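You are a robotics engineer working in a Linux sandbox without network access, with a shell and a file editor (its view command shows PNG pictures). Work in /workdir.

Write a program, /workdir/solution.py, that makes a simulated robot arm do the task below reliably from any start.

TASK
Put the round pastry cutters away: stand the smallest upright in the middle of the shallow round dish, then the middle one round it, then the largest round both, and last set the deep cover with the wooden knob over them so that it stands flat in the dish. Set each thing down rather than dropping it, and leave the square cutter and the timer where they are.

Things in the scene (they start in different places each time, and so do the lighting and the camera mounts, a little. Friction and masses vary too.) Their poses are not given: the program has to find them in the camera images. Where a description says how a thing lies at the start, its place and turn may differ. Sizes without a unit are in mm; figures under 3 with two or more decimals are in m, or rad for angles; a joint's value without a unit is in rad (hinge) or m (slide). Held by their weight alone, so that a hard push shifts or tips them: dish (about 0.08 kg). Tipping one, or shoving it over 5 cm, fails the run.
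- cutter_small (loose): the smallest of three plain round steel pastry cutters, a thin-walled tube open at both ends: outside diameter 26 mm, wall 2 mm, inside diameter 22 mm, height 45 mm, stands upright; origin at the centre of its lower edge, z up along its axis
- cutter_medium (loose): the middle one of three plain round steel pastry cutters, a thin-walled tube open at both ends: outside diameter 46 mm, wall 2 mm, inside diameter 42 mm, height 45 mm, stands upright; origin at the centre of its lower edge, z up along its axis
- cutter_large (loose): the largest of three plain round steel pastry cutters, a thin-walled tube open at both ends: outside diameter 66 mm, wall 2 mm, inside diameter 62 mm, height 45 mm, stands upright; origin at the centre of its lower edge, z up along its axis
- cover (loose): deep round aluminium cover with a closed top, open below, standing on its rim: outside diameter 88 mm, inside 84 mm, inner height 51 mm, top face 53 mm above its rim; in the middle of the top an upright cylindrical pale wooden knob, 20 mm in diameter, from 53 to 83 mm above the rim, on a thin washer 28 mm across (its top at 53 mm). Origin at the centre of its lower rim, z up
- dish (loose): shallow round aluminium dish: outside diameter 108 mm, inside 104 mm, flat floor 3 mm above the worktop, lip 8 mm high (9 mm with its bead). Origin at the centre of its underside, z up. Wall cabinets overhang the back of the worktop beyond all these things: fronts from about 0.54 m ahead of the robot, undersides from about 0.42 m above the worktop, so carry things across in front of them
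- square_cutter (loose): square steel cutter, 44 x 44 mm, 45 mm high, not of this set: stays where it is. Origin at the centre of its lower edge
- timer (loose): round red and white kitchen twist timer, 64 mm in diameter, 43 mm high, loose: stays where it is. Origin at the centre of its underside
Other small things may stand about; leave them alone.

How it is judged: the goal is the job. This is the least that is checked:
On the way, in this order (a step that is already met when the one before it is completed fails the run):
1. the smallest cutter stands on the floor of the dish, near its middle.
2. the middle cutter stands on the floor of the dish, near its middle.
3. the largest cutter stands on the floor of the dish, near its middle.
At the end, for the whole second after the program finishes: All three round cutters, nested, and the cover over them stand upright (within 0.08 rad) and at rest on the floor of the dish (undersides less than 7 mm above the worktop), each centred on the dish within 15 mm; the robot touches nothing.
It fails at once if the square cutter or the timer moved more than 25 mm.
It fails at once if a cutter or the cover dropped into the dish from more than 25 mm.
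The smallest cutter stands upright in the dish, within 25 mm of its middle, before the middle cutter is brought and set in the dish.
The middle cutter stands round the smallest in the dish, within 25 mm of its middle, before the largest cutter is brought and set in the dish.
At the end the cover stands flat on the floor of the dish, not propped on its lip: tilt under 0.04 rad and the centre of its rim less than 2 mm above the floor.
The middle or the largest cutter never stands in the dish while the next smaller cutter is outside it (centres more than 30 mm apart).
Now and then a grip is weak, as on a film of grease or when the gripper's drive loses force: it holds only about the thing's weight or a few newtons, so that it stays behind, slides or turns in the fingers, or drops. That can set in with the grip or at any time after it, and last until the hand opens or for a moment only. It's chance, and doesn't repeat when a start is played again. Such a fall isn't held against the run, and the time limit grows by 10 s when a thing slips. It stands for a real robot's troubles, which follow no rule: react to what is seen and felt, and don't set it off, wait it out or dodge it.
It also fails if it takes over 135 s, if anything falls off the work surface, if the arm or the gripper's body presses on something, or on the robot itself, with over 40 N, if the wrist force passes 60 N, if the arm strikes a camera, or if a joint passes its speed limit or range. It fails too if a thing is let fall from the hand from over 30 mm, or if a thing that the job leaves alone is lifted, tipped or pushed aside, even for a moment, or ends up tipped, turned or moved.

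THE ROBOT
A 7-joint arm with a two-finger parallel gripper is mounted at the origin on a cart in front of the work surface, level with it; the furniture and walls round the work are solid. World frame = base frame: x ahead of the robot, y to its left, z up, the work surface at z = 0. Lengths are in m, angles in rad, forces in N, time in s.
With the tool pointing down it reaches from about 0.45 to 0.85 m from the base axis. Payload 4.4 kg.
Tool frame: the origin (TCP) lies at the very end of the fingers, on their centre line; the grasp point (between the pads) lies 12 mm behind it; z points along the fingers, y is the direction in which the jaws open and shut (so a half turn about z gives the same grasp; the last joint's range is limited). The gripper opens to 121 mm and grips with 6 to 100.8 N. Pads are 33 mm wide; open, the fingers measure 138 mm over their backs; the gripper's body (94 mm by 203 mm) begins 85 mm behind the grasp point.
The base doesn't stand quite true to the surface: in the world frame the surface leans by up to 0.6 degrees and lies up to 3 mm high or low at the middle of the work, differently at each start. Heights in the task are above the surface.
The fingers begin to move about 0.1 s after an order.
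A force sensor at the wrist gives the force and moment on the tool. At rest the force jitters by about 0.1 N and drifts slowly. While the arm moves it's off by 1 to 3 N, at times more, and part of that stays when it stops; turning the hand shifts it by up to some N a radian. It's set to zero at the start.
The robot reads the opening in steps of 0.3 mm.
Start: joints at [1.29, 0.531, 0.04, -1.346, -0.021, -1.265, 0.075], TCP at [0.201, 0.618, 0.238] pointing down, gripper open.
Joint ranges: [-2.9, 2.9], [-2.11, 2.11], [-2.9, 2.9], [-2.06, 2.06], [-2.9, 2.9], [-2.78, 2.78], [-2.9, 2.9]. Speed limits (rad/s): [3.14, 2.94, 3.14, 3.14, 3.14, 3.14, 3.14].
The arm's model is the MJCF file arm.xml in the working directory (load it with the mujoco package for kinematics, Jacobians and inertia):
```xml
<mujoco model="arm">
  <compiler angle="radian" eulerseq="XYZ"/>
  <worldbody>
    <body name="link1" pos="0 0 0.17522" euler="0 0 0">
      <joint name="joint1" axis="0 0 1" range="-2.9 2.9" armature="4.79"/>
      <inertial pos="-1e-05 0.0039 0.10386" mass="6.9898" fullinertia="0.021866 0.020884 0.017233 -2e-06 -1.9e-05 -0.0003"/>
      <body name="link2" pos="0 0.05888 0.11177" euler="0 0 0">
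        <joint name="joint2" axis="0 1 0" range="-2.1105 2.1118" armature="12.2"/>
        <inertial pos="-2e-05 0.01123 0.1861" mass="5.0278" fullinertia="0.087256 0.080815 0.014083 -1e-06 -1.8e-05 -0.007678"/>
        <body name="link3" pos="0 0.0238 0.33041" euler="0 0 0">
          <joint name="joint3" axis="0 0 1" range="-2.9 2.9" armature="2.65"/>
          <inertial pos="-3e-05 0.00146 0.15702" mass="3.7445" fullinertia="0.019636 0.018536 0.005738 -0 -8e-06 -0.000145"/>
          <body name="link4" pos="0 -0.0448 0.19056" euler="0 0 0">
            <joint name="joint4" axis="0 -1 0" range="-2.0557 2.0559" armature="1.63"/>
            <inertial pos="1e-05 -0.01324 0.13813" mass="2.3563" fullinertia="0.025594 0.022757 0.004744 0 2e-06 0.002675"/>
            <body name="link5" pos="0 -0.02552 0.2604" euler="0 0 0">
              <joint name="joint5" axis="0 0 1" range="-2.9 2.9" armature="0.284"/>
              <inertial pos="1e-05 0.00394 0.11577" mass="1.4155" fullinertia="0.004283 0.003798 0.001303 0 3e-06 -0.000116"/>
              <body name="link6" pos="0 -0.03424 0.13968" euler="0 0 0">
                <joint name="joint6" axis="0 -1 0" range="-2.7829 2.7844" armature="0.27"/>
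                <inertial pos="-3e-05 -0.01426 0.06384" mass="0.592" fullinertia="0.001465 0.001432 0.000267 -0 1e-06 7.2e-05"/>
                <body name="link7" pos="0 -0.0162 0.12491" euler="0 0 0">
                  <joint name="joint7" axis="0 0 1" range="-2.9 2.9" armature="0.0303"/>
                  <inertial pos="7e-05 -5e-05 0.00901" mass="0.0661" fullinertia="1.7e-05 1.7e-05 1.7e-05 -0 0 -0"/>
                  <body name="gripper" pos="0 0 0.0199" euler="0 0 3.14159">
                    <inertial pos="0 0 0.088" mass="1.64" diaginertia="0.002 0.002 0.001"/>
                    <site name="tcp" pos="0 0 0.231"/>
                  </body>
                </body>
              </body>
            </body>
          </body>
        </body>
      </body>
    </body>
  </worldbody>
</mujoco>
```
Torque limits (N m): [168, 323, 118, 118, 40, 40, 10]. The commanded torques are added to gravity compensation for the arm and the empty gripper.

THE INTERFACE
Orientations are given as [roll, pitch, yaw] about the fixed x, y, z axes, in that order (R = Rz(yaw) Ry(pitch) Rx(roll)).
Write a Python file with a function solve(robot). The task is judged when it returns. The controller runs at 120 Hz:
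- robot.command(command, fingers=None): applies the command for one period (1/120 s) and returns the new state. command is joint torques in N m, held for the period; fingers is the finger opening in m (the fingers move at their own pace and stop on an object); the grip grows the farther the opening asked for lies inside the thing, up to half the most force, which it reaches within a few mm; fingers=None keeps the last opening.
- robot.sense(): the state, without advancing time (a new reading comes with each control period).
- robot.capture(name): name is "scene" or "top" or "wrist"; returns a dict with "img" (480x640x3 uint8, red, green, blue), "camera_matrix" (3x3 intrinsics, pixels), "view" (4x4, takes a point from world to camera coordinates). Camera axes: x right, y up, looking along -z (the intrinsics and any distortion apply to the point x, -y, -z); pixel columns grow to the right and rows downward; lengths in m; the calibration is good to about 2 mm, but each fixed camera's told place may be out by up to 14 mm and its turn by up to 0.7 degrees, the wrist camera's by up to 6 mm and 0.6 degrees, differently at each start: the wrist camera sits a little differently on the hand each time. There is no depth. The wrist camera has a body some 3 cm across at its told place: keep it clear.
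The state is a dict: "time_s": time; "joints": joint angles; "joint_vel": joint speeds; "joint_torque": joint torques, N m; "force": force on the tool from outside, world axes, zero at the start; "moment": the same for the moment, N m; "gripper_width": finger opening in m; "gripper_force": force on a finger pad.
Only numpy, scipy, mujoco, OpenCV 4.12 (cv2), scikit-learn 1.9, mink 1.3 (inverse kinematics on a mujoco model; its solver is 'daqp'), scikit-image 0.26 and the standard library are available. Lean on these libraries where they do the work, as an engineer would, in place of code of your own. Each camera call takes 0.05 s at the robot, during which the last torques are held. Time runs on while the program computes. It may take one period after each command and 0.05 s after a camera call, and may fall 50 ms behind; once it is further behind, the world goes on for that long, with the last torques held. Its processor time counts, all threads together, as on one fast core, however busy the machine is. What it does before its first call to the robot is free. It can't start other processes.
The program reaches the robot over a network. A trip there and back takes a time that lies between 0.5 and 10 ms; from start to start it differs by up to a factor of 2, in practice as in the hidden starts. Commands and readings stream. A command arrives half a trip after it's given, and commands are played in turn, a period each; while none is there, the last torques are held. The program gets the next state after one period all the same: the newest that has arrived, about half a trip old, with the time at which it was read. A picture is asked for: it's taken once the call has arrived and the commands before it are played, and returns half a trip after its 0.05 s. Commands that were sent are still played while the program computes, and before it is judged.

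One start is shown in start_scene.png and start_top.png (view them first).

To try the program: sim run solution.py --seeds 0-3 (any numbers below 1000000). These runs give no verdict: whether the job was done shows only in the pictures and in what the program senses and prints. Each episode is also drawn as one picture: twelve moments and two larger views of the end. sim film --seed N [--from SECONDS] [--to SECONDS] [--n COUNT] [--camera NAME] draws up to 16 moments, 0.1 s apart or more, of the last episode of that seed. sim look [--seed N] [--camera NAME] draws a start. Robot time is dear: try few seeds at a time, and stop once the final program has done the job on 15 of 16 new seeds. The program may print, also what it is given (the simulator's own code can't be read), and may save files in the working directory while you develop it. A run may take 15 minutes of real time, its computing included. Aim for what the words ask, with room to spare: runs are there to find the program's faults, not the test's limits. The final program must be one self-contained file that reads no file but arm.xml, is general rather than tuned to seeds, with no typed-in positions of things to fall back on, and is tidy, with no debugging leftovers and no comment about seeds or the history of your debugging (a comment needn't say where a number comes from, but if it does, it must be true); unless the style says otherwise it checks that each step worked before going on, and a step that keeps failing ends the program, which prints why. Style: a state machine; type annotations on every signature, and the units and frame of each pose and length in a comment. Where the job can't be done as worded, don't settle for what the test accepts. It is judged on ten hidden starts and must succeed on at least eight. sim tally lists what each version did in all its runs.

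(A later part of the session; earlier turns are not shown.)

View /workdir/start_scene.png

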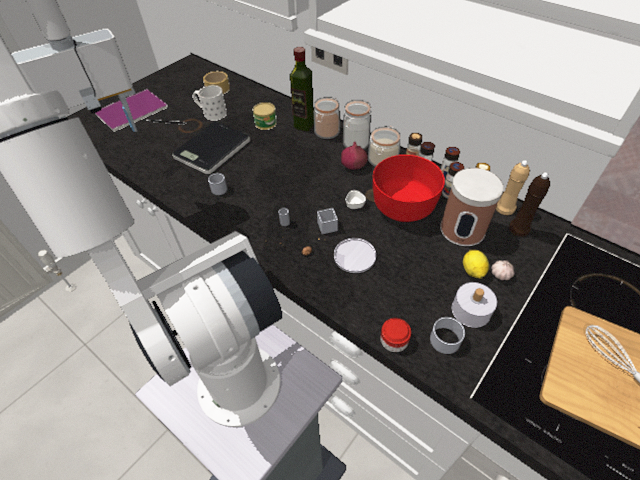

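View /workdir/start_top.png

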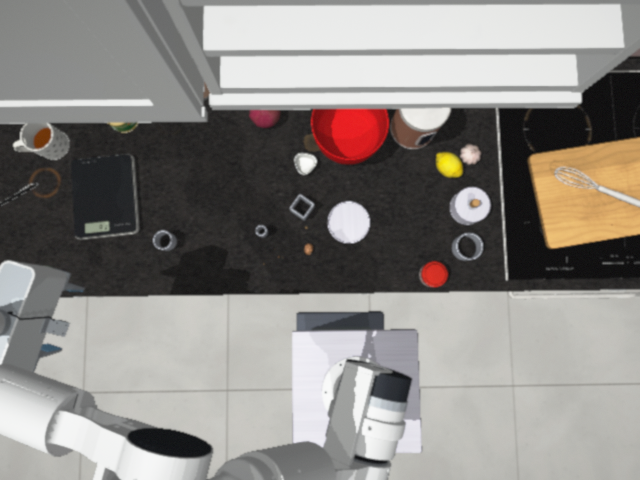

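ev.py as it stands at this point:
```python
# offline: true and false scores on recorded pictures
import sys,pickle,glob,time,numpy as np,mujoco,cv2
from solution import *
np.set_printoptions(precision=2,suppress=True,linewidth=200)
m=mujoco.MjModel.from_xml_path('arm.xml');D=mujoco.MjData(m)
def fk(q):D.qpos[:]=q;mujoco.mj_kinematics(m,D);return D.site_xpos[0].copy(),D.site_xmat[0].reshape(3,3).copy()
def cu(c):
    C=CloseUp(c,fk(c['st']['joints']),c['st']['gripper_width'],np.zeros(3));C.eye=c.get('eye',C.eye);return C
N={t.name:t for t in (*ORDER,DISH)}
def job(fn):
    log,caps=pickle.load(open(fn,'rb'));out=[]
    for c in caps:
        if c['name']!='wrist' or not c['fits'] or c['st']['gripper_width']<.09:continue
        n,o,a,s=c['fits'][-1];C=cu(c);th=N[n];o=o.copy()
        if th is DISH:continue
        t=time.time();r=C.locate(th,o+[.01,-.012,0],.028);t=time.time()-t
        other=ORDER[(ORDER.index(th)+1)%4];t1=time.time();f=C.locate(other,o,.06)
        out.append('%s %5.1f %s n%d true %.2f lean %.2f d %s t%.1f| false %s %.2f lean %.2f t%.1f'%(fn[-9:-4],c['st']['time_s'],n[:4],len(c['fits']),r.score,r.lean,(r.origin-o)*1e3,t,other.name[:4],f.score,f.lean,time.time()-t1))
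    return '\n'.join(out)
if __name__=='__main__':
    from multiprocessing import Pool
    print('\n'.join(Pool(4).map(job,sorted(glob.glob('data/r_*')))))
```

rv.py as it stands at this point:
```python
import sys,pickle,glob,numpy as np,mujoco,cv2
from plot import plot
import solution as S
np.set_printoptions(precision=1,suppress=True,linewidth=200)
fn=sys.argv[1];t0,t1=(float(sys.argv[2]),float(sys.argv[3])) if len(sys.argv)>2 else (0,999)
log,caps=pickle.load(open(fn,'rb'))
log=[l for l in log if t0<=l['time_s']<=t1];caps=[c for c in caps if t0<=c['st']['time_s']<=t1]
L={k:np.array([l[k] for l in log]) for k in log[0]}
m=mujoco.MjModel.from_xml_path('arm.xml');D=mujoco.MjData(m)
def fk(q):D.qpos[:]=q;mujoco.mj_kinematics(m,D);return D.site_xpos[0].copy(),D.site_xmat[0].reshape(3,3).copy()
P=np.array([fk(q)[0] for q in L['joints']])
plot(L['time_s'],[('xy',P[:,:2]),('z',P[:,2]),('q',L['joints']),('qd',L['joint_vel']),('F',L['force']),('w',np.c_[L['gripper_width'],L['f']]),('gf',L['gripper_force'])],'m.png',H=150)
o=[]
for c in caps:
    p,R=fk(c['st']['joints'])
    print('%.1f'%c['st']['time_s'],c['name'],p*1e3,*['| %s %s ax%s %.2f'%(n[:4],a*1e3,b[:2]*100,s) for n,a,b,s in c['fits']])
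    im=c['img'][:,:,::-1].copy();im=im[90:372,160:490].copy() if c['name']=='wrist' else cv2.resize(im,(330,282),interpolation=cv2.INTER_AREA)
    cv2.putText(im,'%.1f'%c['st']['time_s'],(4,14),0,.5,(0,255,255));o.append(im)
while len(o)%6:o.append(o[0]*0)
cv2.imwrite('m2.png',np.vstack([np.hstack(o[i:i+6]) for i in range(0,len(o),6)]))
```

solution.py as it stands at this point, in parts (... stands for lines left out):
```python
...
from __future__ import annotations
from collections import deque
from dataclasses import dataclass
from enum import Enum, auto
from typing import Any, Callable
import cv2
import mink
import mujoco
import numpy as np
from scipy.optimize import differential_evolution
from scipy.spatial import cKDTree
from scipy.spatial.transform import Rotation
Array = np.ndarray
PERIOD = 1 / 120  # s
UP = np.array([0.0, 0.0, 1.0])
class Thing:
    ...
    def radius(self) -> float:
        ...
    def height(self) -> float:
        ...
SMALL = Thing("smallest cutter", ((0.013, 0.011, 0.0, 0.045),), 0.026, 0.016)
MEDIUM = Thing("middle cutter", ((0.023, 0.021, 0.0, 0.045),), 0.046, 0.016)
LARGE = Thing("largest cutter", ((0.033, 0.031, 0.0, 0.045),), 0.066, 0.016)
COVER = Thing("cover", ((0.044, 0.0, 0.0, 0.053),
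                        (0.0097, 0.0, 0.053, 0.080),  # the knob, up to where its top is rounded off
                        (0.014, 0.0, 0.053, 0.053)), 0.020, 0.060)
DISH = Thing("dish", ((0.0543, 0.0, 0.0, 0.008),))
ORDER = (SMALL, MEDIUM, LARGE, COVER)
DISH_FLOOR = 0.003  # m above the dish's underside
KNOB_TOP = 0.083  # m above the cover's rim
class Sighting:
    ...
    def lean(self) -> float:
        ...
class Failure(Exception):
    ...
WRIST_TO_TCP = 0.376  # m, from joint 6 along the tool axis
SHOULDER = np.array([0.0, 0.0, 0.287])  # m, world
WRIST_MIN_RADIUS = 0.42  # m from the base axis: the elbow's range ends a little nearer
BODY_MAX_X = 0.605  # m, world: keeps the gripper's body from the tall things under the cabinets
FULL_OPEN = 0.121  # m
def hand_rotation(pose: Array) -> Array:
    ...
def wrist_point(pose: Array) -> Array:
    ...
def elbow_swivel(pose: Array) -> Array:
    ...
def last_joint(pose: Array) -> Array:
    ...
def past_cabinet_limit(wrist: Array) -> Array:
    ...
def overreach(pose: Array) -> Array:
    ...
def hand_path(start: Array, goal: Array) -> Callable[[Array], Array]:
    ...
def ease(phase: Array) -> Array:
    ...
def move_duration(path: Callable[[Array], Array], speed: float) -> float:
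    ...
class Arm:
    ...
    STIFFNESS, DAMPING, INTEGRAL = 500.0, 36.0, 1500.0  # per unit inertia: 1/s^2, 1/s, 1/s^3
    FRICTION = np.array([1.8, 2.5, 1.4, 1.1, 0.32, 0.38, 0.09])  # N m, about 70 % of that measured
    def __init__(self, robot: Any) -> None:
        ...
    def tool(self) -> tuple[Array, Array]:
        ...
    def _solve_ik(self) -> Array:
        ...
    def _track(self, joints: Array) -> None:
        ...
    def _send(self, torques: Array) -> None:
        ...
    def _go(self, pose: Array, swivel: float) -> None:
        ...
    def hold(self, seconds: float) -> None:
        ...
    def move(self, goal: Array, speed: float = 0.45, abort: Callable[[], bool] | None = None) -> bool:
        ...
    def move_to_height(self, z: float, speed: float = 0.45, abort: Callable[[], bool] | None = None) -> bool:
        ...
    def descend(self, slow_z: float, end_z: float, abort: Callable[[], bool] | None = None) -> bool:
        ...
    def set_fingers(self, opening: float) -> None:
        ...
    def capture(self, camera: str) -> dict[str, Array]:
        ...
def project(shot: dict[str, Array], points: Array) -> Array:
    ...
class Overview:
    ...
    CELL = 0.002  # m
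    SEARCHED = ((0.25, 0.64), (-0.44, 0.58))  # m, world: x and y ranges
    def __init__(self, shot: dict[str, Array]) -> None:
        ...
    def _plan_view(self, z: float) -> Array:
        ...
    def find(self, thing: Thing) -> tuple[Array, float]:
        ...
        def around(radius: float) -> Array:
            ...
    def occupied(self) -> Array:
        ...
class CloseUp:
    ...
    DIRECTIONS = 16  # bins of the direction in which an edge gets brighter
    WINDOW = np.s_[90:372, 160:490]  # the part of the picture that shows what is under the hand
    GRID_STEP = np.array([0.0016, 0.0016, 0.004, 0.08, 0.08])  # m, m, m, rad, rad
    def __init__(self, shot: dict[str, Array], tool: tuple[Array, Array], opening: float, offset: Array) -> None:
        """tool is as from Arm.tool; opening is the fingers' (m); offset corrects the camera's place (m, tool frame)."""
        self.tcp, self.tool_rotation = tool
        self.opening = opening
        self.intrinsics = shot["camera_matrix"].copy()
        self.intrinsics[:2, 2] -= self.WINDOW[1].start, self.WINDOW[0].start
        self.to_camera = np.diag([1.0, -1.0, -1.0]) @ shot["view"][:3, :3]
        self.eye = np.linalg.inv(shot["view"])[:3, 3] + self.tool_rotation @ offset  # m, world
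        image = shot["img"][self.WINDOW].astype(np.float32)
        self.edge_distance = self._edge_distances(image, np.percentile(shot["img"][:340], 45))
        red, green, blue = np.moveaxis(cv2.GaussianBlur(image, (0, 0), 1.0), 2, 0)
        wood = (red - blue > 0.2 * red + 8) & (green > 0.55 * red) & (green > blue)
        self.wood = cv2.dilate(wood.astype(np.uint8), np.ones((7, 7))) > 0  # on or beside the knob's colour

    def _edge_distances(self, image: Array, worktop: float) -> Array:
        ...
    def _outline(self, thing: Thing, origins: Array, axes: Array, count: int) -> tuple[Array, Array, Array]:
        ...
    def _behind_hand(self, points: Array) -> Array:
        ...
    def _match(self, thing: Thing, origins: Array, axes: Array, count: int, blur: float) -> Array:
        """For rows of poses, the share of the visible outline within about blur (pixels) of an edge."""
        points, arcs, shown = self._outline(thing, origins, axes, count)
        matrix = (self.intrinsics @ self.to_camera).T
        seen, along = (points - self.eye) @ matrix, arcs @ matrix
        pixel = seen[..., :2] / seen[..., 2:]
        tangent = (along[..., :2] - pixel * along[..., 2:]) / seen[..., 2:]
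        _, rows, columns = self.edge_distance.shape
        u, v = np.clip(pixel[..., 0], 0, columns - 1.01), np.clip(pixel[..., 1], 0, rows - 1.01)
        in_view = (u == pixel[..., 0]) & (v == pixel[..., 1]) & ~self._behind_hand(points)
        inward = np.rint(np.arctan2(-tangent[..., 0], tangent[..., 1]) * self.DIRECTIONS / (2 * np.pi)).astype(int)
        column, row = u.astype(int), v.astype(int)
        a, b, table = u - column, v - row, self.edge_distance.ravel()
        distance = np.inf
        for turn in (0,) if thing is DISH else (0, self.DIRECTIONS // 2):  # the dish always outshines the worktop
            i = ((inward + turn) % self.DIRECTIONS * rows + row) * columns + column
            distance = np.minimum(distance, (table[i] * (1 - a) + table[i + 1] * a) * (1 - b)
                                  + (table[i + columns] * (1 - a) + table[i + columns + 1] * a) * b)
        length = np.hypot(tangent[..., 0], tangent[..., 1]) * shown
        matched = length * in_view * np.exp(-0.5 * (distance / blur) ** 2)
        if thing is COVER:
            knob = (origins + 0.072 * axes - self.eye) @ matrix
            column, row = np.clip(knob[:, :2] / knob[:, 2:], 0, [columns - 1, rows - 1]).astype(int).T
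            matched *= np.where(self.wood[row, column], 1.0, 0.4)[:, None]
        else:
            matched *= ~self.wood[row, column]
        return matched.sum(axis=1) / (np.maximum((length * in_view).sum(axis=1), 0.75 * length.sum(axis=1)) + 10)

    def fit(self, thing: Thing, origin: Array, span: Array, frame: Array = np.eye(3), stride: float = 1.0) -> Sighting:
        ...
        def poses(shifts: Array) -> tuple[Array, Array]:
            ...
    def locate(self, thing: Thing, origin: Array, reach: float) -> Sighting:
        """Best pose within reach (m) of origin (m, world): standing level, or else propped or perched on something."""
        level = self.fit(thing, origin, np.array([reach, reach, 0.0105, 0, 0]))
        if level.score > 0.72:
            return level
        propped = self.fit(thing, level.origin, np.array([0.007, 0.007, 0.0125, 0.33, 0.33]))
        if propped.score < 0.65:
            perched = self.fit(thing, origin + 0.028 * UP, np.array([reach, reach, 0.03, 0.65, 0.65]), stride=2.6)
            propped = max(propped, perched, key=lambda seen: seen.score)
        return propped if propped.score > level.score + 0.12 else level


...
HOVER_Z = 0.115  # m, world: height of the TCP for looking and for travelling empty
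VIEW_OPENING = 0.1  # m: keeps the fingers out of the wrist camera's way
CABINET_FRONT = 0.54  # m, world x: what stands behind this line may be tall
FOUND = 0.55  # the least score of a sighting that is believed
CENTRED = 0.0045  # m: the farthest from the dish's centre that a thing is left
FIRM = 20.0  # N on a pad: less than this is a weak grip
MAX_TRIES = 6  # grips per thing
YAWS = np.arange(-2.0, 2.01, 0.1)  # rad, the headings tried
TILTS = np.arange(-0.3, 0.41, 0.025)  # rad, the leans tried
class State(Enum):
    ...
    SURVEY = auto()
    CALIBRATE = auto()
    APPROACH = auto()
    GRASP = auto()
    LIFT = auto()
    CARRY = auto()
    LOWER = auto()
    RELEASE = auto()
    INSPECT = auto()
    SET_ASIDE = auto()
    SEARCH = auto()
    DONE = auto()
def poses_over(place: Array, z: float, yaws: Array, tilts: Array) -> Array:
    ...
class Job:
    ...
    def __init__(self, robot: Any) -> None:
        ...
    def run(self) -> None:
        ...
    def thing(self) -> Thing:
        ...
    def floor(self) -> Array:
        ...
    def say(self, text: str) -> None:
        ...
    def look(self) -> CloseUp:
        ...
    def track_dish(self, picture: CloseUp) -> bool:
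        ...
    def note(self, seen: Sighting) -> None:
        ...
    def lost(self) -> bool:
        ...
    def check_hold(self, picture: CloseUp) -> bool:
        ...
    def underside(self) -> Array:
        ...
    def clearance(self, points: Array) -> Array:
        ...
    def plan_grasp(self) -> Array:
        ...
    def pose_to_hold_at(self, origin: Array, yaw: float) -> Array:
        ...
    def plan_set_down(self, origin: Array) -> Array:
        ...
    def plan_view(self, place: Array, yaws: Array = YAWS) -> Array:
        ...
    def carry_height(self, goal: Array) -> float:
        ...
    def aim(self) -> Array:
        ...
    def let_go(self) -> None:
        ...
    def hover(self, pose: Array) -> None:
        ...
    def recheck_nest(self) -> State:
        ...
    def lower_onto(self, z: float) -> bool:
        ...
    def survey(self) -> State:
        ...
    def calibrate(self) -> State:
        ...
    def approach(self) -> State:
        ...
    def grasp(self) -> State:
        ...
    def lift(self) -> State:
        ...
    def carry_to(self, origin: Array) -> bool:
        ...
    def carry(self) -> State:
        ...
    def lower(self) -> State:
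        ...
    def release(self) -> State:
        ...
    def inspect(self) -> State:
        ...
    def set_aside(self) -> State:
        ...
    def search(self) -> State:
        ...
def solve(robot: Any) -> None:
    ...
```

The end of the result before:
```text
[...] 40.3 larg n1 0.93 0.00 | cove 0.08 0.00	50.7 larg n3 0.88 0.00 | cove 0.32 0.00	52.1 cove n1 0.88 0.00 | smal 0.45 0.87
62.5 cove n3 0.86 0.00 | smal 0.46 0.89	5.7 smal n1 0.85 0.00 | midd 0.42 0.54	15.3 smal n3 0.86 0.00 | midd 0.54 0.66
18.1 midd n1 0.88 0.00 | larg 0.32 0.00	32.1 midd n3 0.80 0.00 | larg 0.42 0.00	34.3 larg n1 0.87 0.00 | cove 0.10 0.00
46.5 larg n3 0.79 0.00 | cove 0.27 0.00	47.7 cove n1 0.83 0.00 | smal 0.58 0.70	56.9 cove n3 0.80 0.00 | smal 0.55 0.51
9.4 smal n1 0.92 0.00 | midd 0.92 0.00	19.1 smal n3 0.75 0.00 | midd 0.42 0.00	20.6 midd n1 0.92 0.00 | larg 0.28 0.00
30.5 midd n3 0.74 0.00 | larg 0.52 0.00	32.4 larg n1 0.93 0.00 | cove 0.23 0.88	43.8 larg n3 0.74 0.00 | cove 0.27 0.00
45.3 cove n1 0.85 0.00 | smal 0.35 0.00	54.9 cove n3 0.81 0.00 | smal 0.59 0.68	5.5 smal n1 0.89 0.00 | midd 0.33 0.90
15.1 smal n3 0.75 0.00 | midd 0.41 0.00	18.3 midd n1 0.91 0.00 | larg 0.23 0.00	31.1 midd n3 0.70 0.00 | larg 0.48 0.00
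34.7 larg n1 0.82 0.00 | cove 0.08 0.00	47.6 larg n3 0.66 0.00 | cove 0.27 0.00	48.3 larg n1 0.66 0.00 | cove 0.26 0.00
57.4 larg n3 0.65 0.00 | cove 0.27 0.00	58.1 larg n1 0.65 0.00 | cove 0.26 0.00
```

```bash
cd /workdir; cat > ev3.py <<'E'
from ev import *
o=[]
for fn in sorted(glob.glob('data/r_*')):
    log,caps=pickle.load(open(fn,'rb'))
    cs=[c for c in caps if c['name']=='wrist' and c['fits'] and c['fits'][-1][0]=='cover']
    for c in cs[-2:]:
        C=cu(c);im=c['img'][90:372,160:490,::-1].copy();e=cv2.morphologyEx(C.wood.astype(np.uint8),cv2.MORPH_GRADIENT,np.ones((2,2)))>0;im[e]=(0,255,0)
        n,p,a,s=c['fits'][-1];k=(p+.072*a-C.eye)@(C.intrinsics@C.to_camera).T;k=(k[:2]/k[2]).astype(int);print(c['img'][90:372,160:490][k[1],k[0]],C.wood[k[1],k[0]],end=' ')
        o.append(cv2.resize(im[110:270,80:240],None,fx=2,fy=2))
while len(o)%6:o.append(o[0]*0)
cv2.imwrite('m.png',np.vstack([np.hstack(o[i:i+6]) for i in range(0,len(o),6)]))
E
python ev3.py
```

View /workdir/m.png

```text
[243 211 146] True [255 255 246] False [125 102  68] True [126 107  79] True [247 222 157] True [247 220 155] True [245 212 154] True [245 212 155] True [231 196 132] True [231 197 134] True [243 218 156] True [243 218 160] True [136 108  76] True [132 104  73] True
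```

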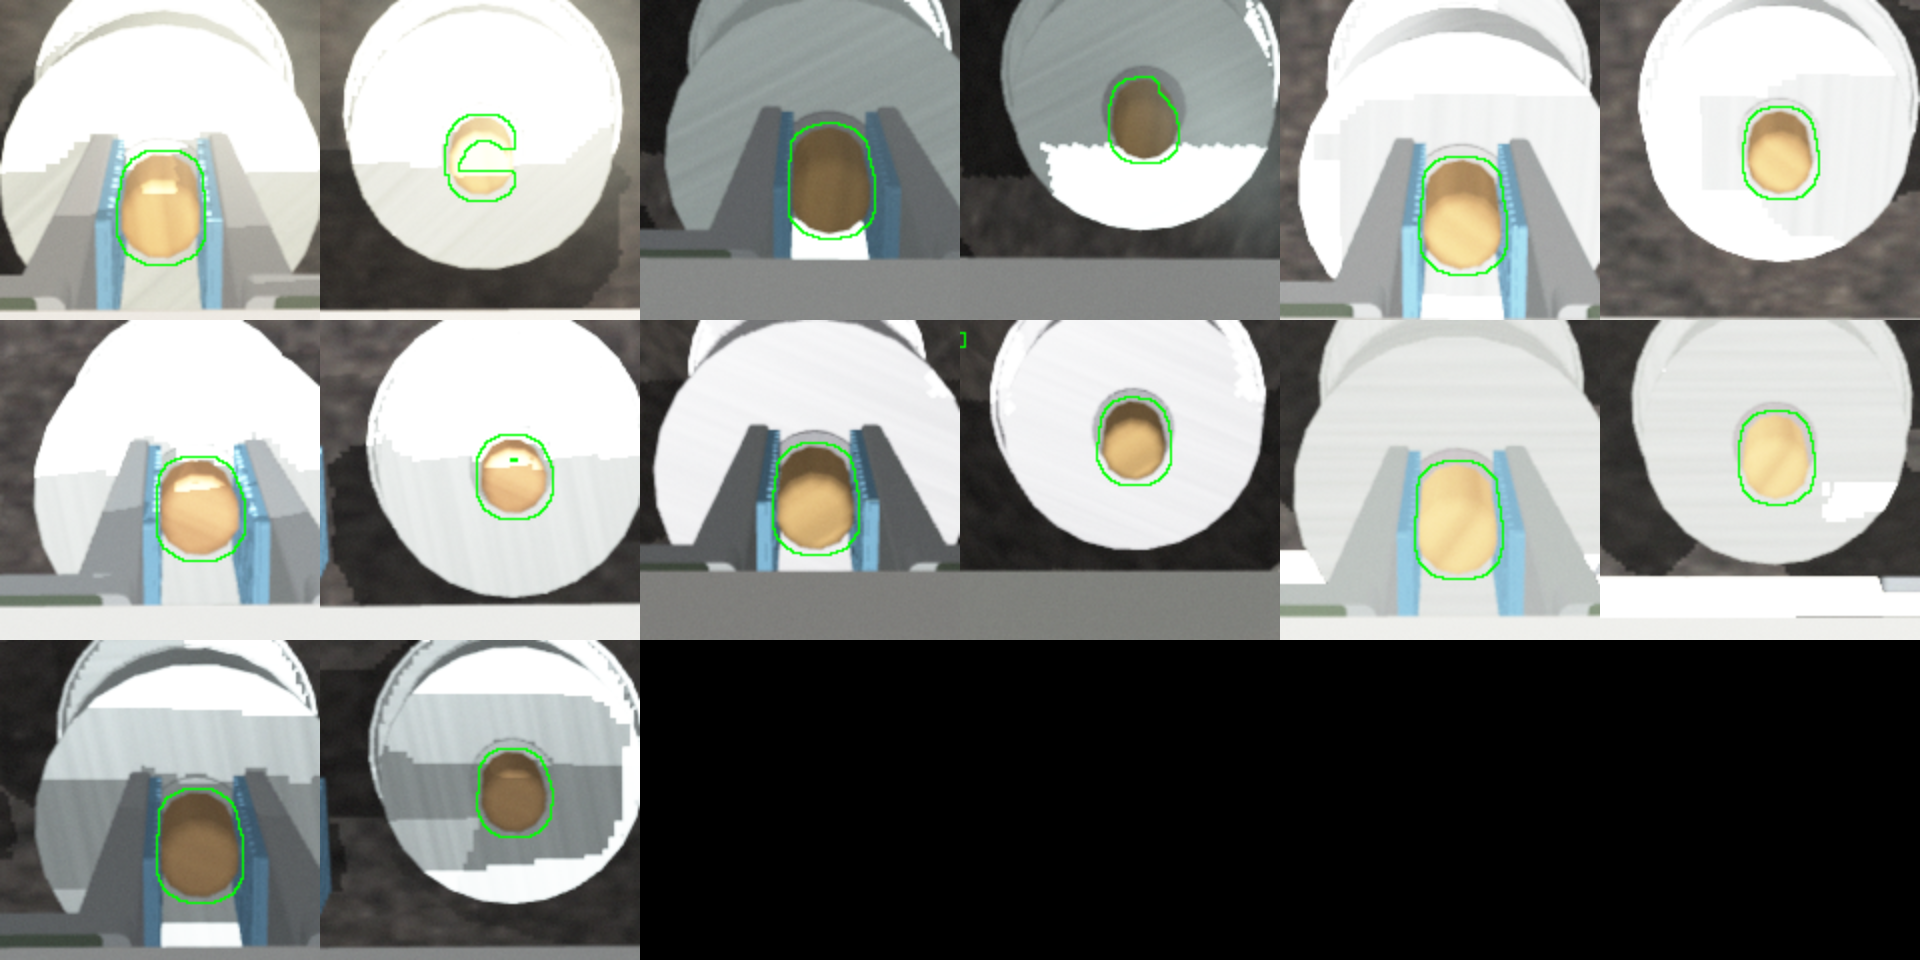

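```bash
cd /workdir; python - <<'E'
exec(open('ed.py').read())
rep('(red - blue > 0.2 * red + 8)','(red - blue > np.minimum(0.2 * red + 8, 45))')
rep('''        self.wood = cv2.dilate(wood.astype(np.uint8), np.ones((7, 7))) > 0  # on or beside the knob's colour
''','''        self.wood_distance = cv2.distanceTransform((~wood).astype(np.uint8), cv2.DIST_L2, 3)  # pixels to the knob's colour
''')
rep('np.where(self.wood[row, column], 1.0, 0.4)','np.where(self.wood_distance[row, column] < 18, 1.0, 0.4)')
rep('matched *= ~self.wood[row, column]','matched *= self.wood_distance[row, column] > 3')
rep('return propped if propped.score > level.score + 0.12 else level','return propped if propped.score > max(level.score + 0.12, 0.62) else level')
rep('if propped.score < 0.65:','if propped.score < 0.7:')
save()
E
cat > inj_tail.py <<'E'

# ---- development: injected drops
_rng=np.random.default_rng(int(_t.time()*1000)%100000)
_inj={'at':None,'done':set(),'job':None}
_carry=Job.carry
def _c(self):
    if self.thing not in _inj['done'] and self.thing.name[0] in WHICH:
        _inj['done'].add(self.thing);_inj['job']=self;_inj['at']=np.linalg.norm((self.underside()-self.floor)[:2])*_rng.uniform(.1,.9) if NEAR is None else _rng.uniform(*NEAR);_inj['until']=None
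    return _carry(self)
Job.carry=_c
_cmd=_Rec.command
def _command(s,t,f=None):
    j=_inj['job']
    if _inj['at'] is not None and np.linalg.norm((j.underside()-j.floor)[:2])<_inj['at']:
        _inj['until']=s.st['time_s']+DUR;_inj['at']=None;print('   inject at %.1f'%s.st['time_s'],(j.underside()*1e3).round());_inj['w']=s.st['gripper_width']+.001
    if _inj.get('until') and s.st['time_s']<_inj['until']:f=_inj['w']
    return _cmd(s,t,f)
_Rec.command=_command
E
(cat solution.py rec_tail.py; echo "WHICH='smlc';NEAR=None;DUR=.3"; cat inj_tail.py) > devi.py; sim run devi.py --seeds 133,4,5
```

```text
seed 133: ran (24.37 s, 4.11 s of it while the program computed)
  peaks (forces smoothed over 0.04 s; joint_speed as a share of its limit): {'wrist_N': 1.7, 'joint_speed': 0.51}
  printed:
       inject at 10.6 [351. 409.  75.]
      11.3 s  looking for the smallest cutter
      21.8 s  stopped: the smallest cutter doesn't stand anywhere in sight; it may have fallen over
    data/r_179921846741.pkl
seed 4: ran (124.31 s, 2.46 s of it while the program computed)
  peaks (forces smoothed over 0.04 s; joint_speed as a share of its limit): {'wrist_N': 12.45, 'joint_speed': 0.51}
  printed:
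       inject at 13.2 [ 465. -146.   74.]
      18.2 s  the smallest cutter stands 0.5 mm from the middle of the dish
       inject at 24.6 [ 439. -261.   75.]
      29.6 s  the middle cutter stands 1.0 mm from the middle of the dish
       inject at 36.6 [ 440. -149.   75.]
      37.1 s  looking for the largest cutter
      45.8 s  the largest cutter stopped above the dish's floor
      47.7 s  the largest cutter stopped above the dish's floor
      48.5 s  setting the largest cutter aside to grip it afresh
      55.6 s  the middle cutter stands 8.7 mm from the middle of the dish
      62.4 s  the middle cutter stopped above the dish's floor
      64.3 s  the middle cutter stopped above the dish's floor
      65.1 s  setting the middle cutter aside to grip it afresh
      73.4 s  the smallest cutter stands 13.6 mm from the middle of the dish
      83.2 s  the smallest cutter stands 0.8 mm from the middle of the dish
      95.3 s  the middle cutter stands 0.9 mm from the middle of the dish
     106.2 s  the largest cutter stands 0.4 mm from the middle of the dish
       inject at 115.0 [454. 219.  75.]
     121.5 s  the cover stands 1.2 mm from the middle of the dish
     121.5 s  done
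    data/r_179921861058.pkl
seed 5: ran (30.65 s, 4.0 s of it while the program computed)
  peaks (forces smoothed over 0.04 s; joint_speed as a share of its limit): {'wrist_N': 2.04, 'joint_speed': 0.51}
  printed:
       9.3 s  the fingers didn't close firmly on the smallest cutter
       inject at 16.9 [462. 211.  76.]
      17.6 s  looking for the smallest cutter
      28.2 s  stopped: the smallest cutter doesn't stand anywhere in sight; it may have fallen over
    data/r_179921847879.pkl
seed 4 drawn, picture: /workdir/pics/film_13_4.png
seed 5 drawn, picture: /workdir/pics/film_13_5.png
seed 133 drawn, picture: /workdir/pics/film_13_133.png
3 run
```

```bash
cd /workdir; python rv.py data/r_179921846741.pkl 9 30; cp m2.png a.png; python rv.py data/r_179921847879.pkl 7 30; cp m2.png b.png; cp m.png m3.png; python rv.py data/r_179921861058.pkl 10 125; python -c "
import cv2,numpy as np
cv2.imwrite('m2.png',np.vstack([cv2.imread(f) for f in ['a.png','b.png','m2.png']]))"
```

View /workdir/m2.png

View /workdir/m3.png

```text
9.5 wrist [329.4 396.1  25.8] | smal [328.1 395.8   8.5] ax[-0.6 -0.1] 0.88
13.1 wrist [450.  464.9 145. ] | smal [472.2 436.    7.7] ax[0. 0.] 0.40 | smal [469.7 432.9  17.4] ax[11.8  7.3] 0.44 | smal [425.4 443.9  28.6] ax[19.9 40. ] 0.43
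17.4 top [201.  617.7 237.8]
21.8 wrist [ 540.  -312.3  114.9] | smal [ 593.1 -299.2    2.3] ax[0. 0.] 0.36 | smal [ 602.  -299.3   -9.4] ax[-15.9   0.6] 0.42 | smal [ 586.2 -322.8   18.3] ax[48.9 55.6] 0.45
11.6 wrist [485.2 129.  115. ] | smal [485.6 128.6  -7. ] ax[0. 0.] 0.92
15.3 wrist [486.1 128.8  21.7] | smal [485.2 128.7   3. ] ax[ 0.5 -0. ] 0.84
19.4 wrist [416.2 371.7 145. ] | smal [381.9 421.9   8. ] ax[0. 0.] 0.39 | smal [383.3 426.4   2.3] ax[-11.4  -8.2] 0.42 | smal [372.2 424.5  32.4] ax[ 36.4 -10. ] 0.43
23.7 top [201.1 617.7 237.8]
28.2 wrist [ 539.8 -307.3  114.9] | smal [ 598.2 -297.9    8. ] ax[0. 0.] 0.28 | smal [ 593.3 -298.1   16.3] ax[ 8.2 -0.6] 0.36 | smal [ 593.9 -322.8   42.1] ax[ 3.1 59.5] 0.36
11.6 wrist [527.4 -83.3  25.8] | smal [527.3 -83.5   7.6] ax[1.7 0.1] 0.84
14.1 wrist [ 418.5 -193.3   92.7] | smal [ 418.6 -193.4   73.1] ax[-0.8 -0.2] 0.91 | dish [ 419.7 -192.9   -3.4] ax[0. 0.] 0.73
18.2 wrist [ 419.6 -193.   114.9] | dish [ 419.5 -192.9   -3.5] ax[0. 0.] 0.84 | smal [ 420.  -192.9   -0.9] ax[0. 0.] 0.87
19.9 wrist [ 450.6 -303.1  115. ] | midd [ 451.6 -303.    -4.1] ax[0. 0.] 0.90
23.5 wrist [ 451.8 -302.7   23.6] | midd [ 451.2 -302.9    7.1] ax[1.5 0.1] 0.80
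25.3 wrist [ 420.  -192.7   91.2] | midd [ 419.6 -192.9   74.9] ax[ 0.2 -0. ] 0.76 | dish [ 418.4 -193.5   -4.5] ax[0. 0.] 0.77
29.6 wrist [ 419.5 -193.4  115. ] | dish [ 418.4 -193.4   -3.5] ax[0. 0.] 0.96 | midd [ 419.4 -193.1   -0.8] ax[0. 0.] 0.82
31.1 wrist [512.1  28.6 114.8] | larg [511.6  31.6  -4.9] ax[0. 0.] 0.86
34.7 wrist [512.3  31.5  24.7] | larg [512.3  31.4   7. ] ax[1.2 0.1] 0.71 | larg [512.4  31.4   7. ] ax[1.2 0.1] 0.71
38.6 wrist [ 418.5 -193.3  145.1] | larg [ 413.9 -208.5   -1.2] ax[0. 0.] 0.80
39.7 wrist [ 414.  -208.6  115. ] | larg [ 414.2 -208.5   -0.7] ax[0. 0.] 0.75
43.3 wrist [ 414.9 -209.    27.6] | larg [ 414.6 -209.1   11.3] ax[1.4 0.2] 0.78
44.6 wrist [ 418.7 -193.    91. ] | larg [ 418.8 -193.2   74.8] ax[-0.2 -0.1] 0.79 | dish [ 418.6 -193.5   -3.6] ax[0. 0.] 0.90
45.8 wrist [ 418.9 -193.7   59.6] | larg [ 418.8 -193.9   43.5] ax[0.9 0.1] 0.82
46.6 wrist [ 419.2 -193.4   87.8] | larg [ 419.  -193.5   71.6] ax[0.3 0. ] 0.81 | dish [ 418.6 -193.4   -3.2] ax[0. 0.] 0.90
47.7 wrist [ 419.  -193.6   59.6] | larg [ 418.9 -193.8   43.5] ax[0.5 0.1] 0.82
48.5 wrist [ 419.1 -193.2   87.8] | larg [ 419.  -193.4   71.5] ax[-0.2 -0. ] 0.81 | dish [ 418.7 -193.3   -2.8] ax[0. 0.] 0.91
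50.4 wrist [437.4 -48.4 132.9] | larg [437.4 -48.5 116.7] ax[-0.2 -0. ] 0.83
55.6 wrist [ 418.7 -193.4  114.8] | dish [ 418.3 -193.4   -3.3] ax[0. 0.] 0.95 | midd [ 415.6 -201.6   -1.2] ax[0. 0.] 0.80
56.3 wrist [ 415.7 -201.6  114.9] | midd [ 415.9 -201.5   -0.2] ax[0. 0.] 0.82
59.9 wrist [ 416.6 -202.    27.6] | midd [ 415.9 -202.2   11.1] ax[2.1 0.2] 0.72
61.3 wrist [ 419.2 -193.1   91.2] | midd [ 418.9 -193.2   74.6] ax[-0.3 -0.1] 0.77 | dish [ 418.6 -193.7   -3. ] ax[0. 0.] 0.78
62.4 wrist [ 419.5 -193.6   60.1] | midd [ 418.9 -193.8   42.7] ax[0.5 0. ] 0.72
63.2 wrist [ 419.6 -193.4   88.3] | midd [ 419.4 -193.6   71.8] ax[-0.1  0. ] 0.78 | dish [ 418.6 -193.3   -3.9] ax[0. 0.] 0.75
64.3 wrist [ 419.5 -193.4   60. ] | midd [ 419.2 -193.6   43.8] ax[0.5 0. ] 0.74
65.1 wrist [ 419.5 -193.1   88.1] | midd [ 419.4 -193.4   71.8] ax[-0.  0.] 0.77 | dish [ 418.7 -193.6   -3.4] ax[0. 0.] 0.79
67.6 wrist [466.3  60.8 132.9] | midd [466.   60.6 115.3] ax[-0.1 -0. ] 0.77
73.4 wrist [ 418.7 -193.6  114.8] | dish [ 418.2 -193.2   -3.6] ax[0. 0.] 0.95 | smal [ 409.6 -203.7   -2.9] ax[0. 0.] 0.87
74.0 wrist [ 409.8 -203.8  115.3] | smal [ 410.  -203.5   -1.8] ax[0. 0.] 0.88
77.7 wrist [ 410.7 -204.    27.6] | smal [ 409.7 -204.2    8.5] ax[1.7 0.2] 0.80
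79.0 wrist [ 418.1 -192.9   93.5] | smal [ 417.7 -193.    74.7] ax[-0.  -0.1] 0.83 | dish [ 418.5 -193.3   -3.6] ax[0. 0.] 0.85
83.2 wrist [ 419.  -193.4  115. ] | dish [ 418.5 -193.4   -3.5] ax[0. 0.] 0.96 | smal [ 419.3 -193.3   -2.1] ax[0. 0.] 0.87
84.8 wrist [466.   60.8 114.8] | midd [466.   61.   -5.1] ax[0. 0.] 0.89
88.5 wrist [466.8  61.1  23. ] | midd [466.6  60.8   7. ] ax[1.3 0. ] 0.78
91.0 wrist [ 418.5 -193.1   90.3] | midd [ 418.5 -193.3   74.4] ax[ 0.1 -0.1] 0.73 | dish [ 418.7 -193.7   -2.9] ax[0. 0.] 0.76
95.3 wrist [ 419.  -193.7  115. ] | dish [ 418.5 -193.3   -3.1] ax[0. 0.] 0.96 | midd [ 419.3 -193.5   -0.7] ax[0. 0.] 0.84
96.6 wrist [437.6 -48.3 114.9] | larg [437.8 -48.6  -4.3] ax[0. 0.] 0.90
100.2 wrist [438.2 -48.8  23.8] | larg [438.  -48.9   7.9] ax[1.4 0.1] 0.81
102.2 wrist [ 418.2 -193.1   90.3] | larg [ 418.1 -193.2   74.1] ax[ 0.2 -0.1] 0.77 | dish [ 418.5 -193.4   -3.1] ax[0. 0.] 0.90
106.2 wrist [ 418.9 -193.6  115. ] | dish [ 418.5 -193.4   -3.1] ax[0. 0.] 0.96 | larg [ 418.9 -193.2   -1.6] ax[0. 0.] 0.71
109.7 wrist [472.6 370.8 115. ] | cove [467.8 376.7  -3.9] ax[0. 0.] 0.87
112.9 wrist [467.9 376.7  67.7] | cove [467.9 376.6   6.7] ax[-0.4 -0. ] 0.77
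117.5 wrist [ 419.1 -193.2  135.4] | cove [ 417.3 -192.7   73.8] ax[ 2.3 -0. ] 0.76
121.5 wrist [ 419.1 -193.4  114.9] | cove [ 417.9 -193.3   -1.6] ax[0. 0.] 0.85 | cove [ 417.5 -192.8   -1.6] ax[ 1. -1.] 0.87
```

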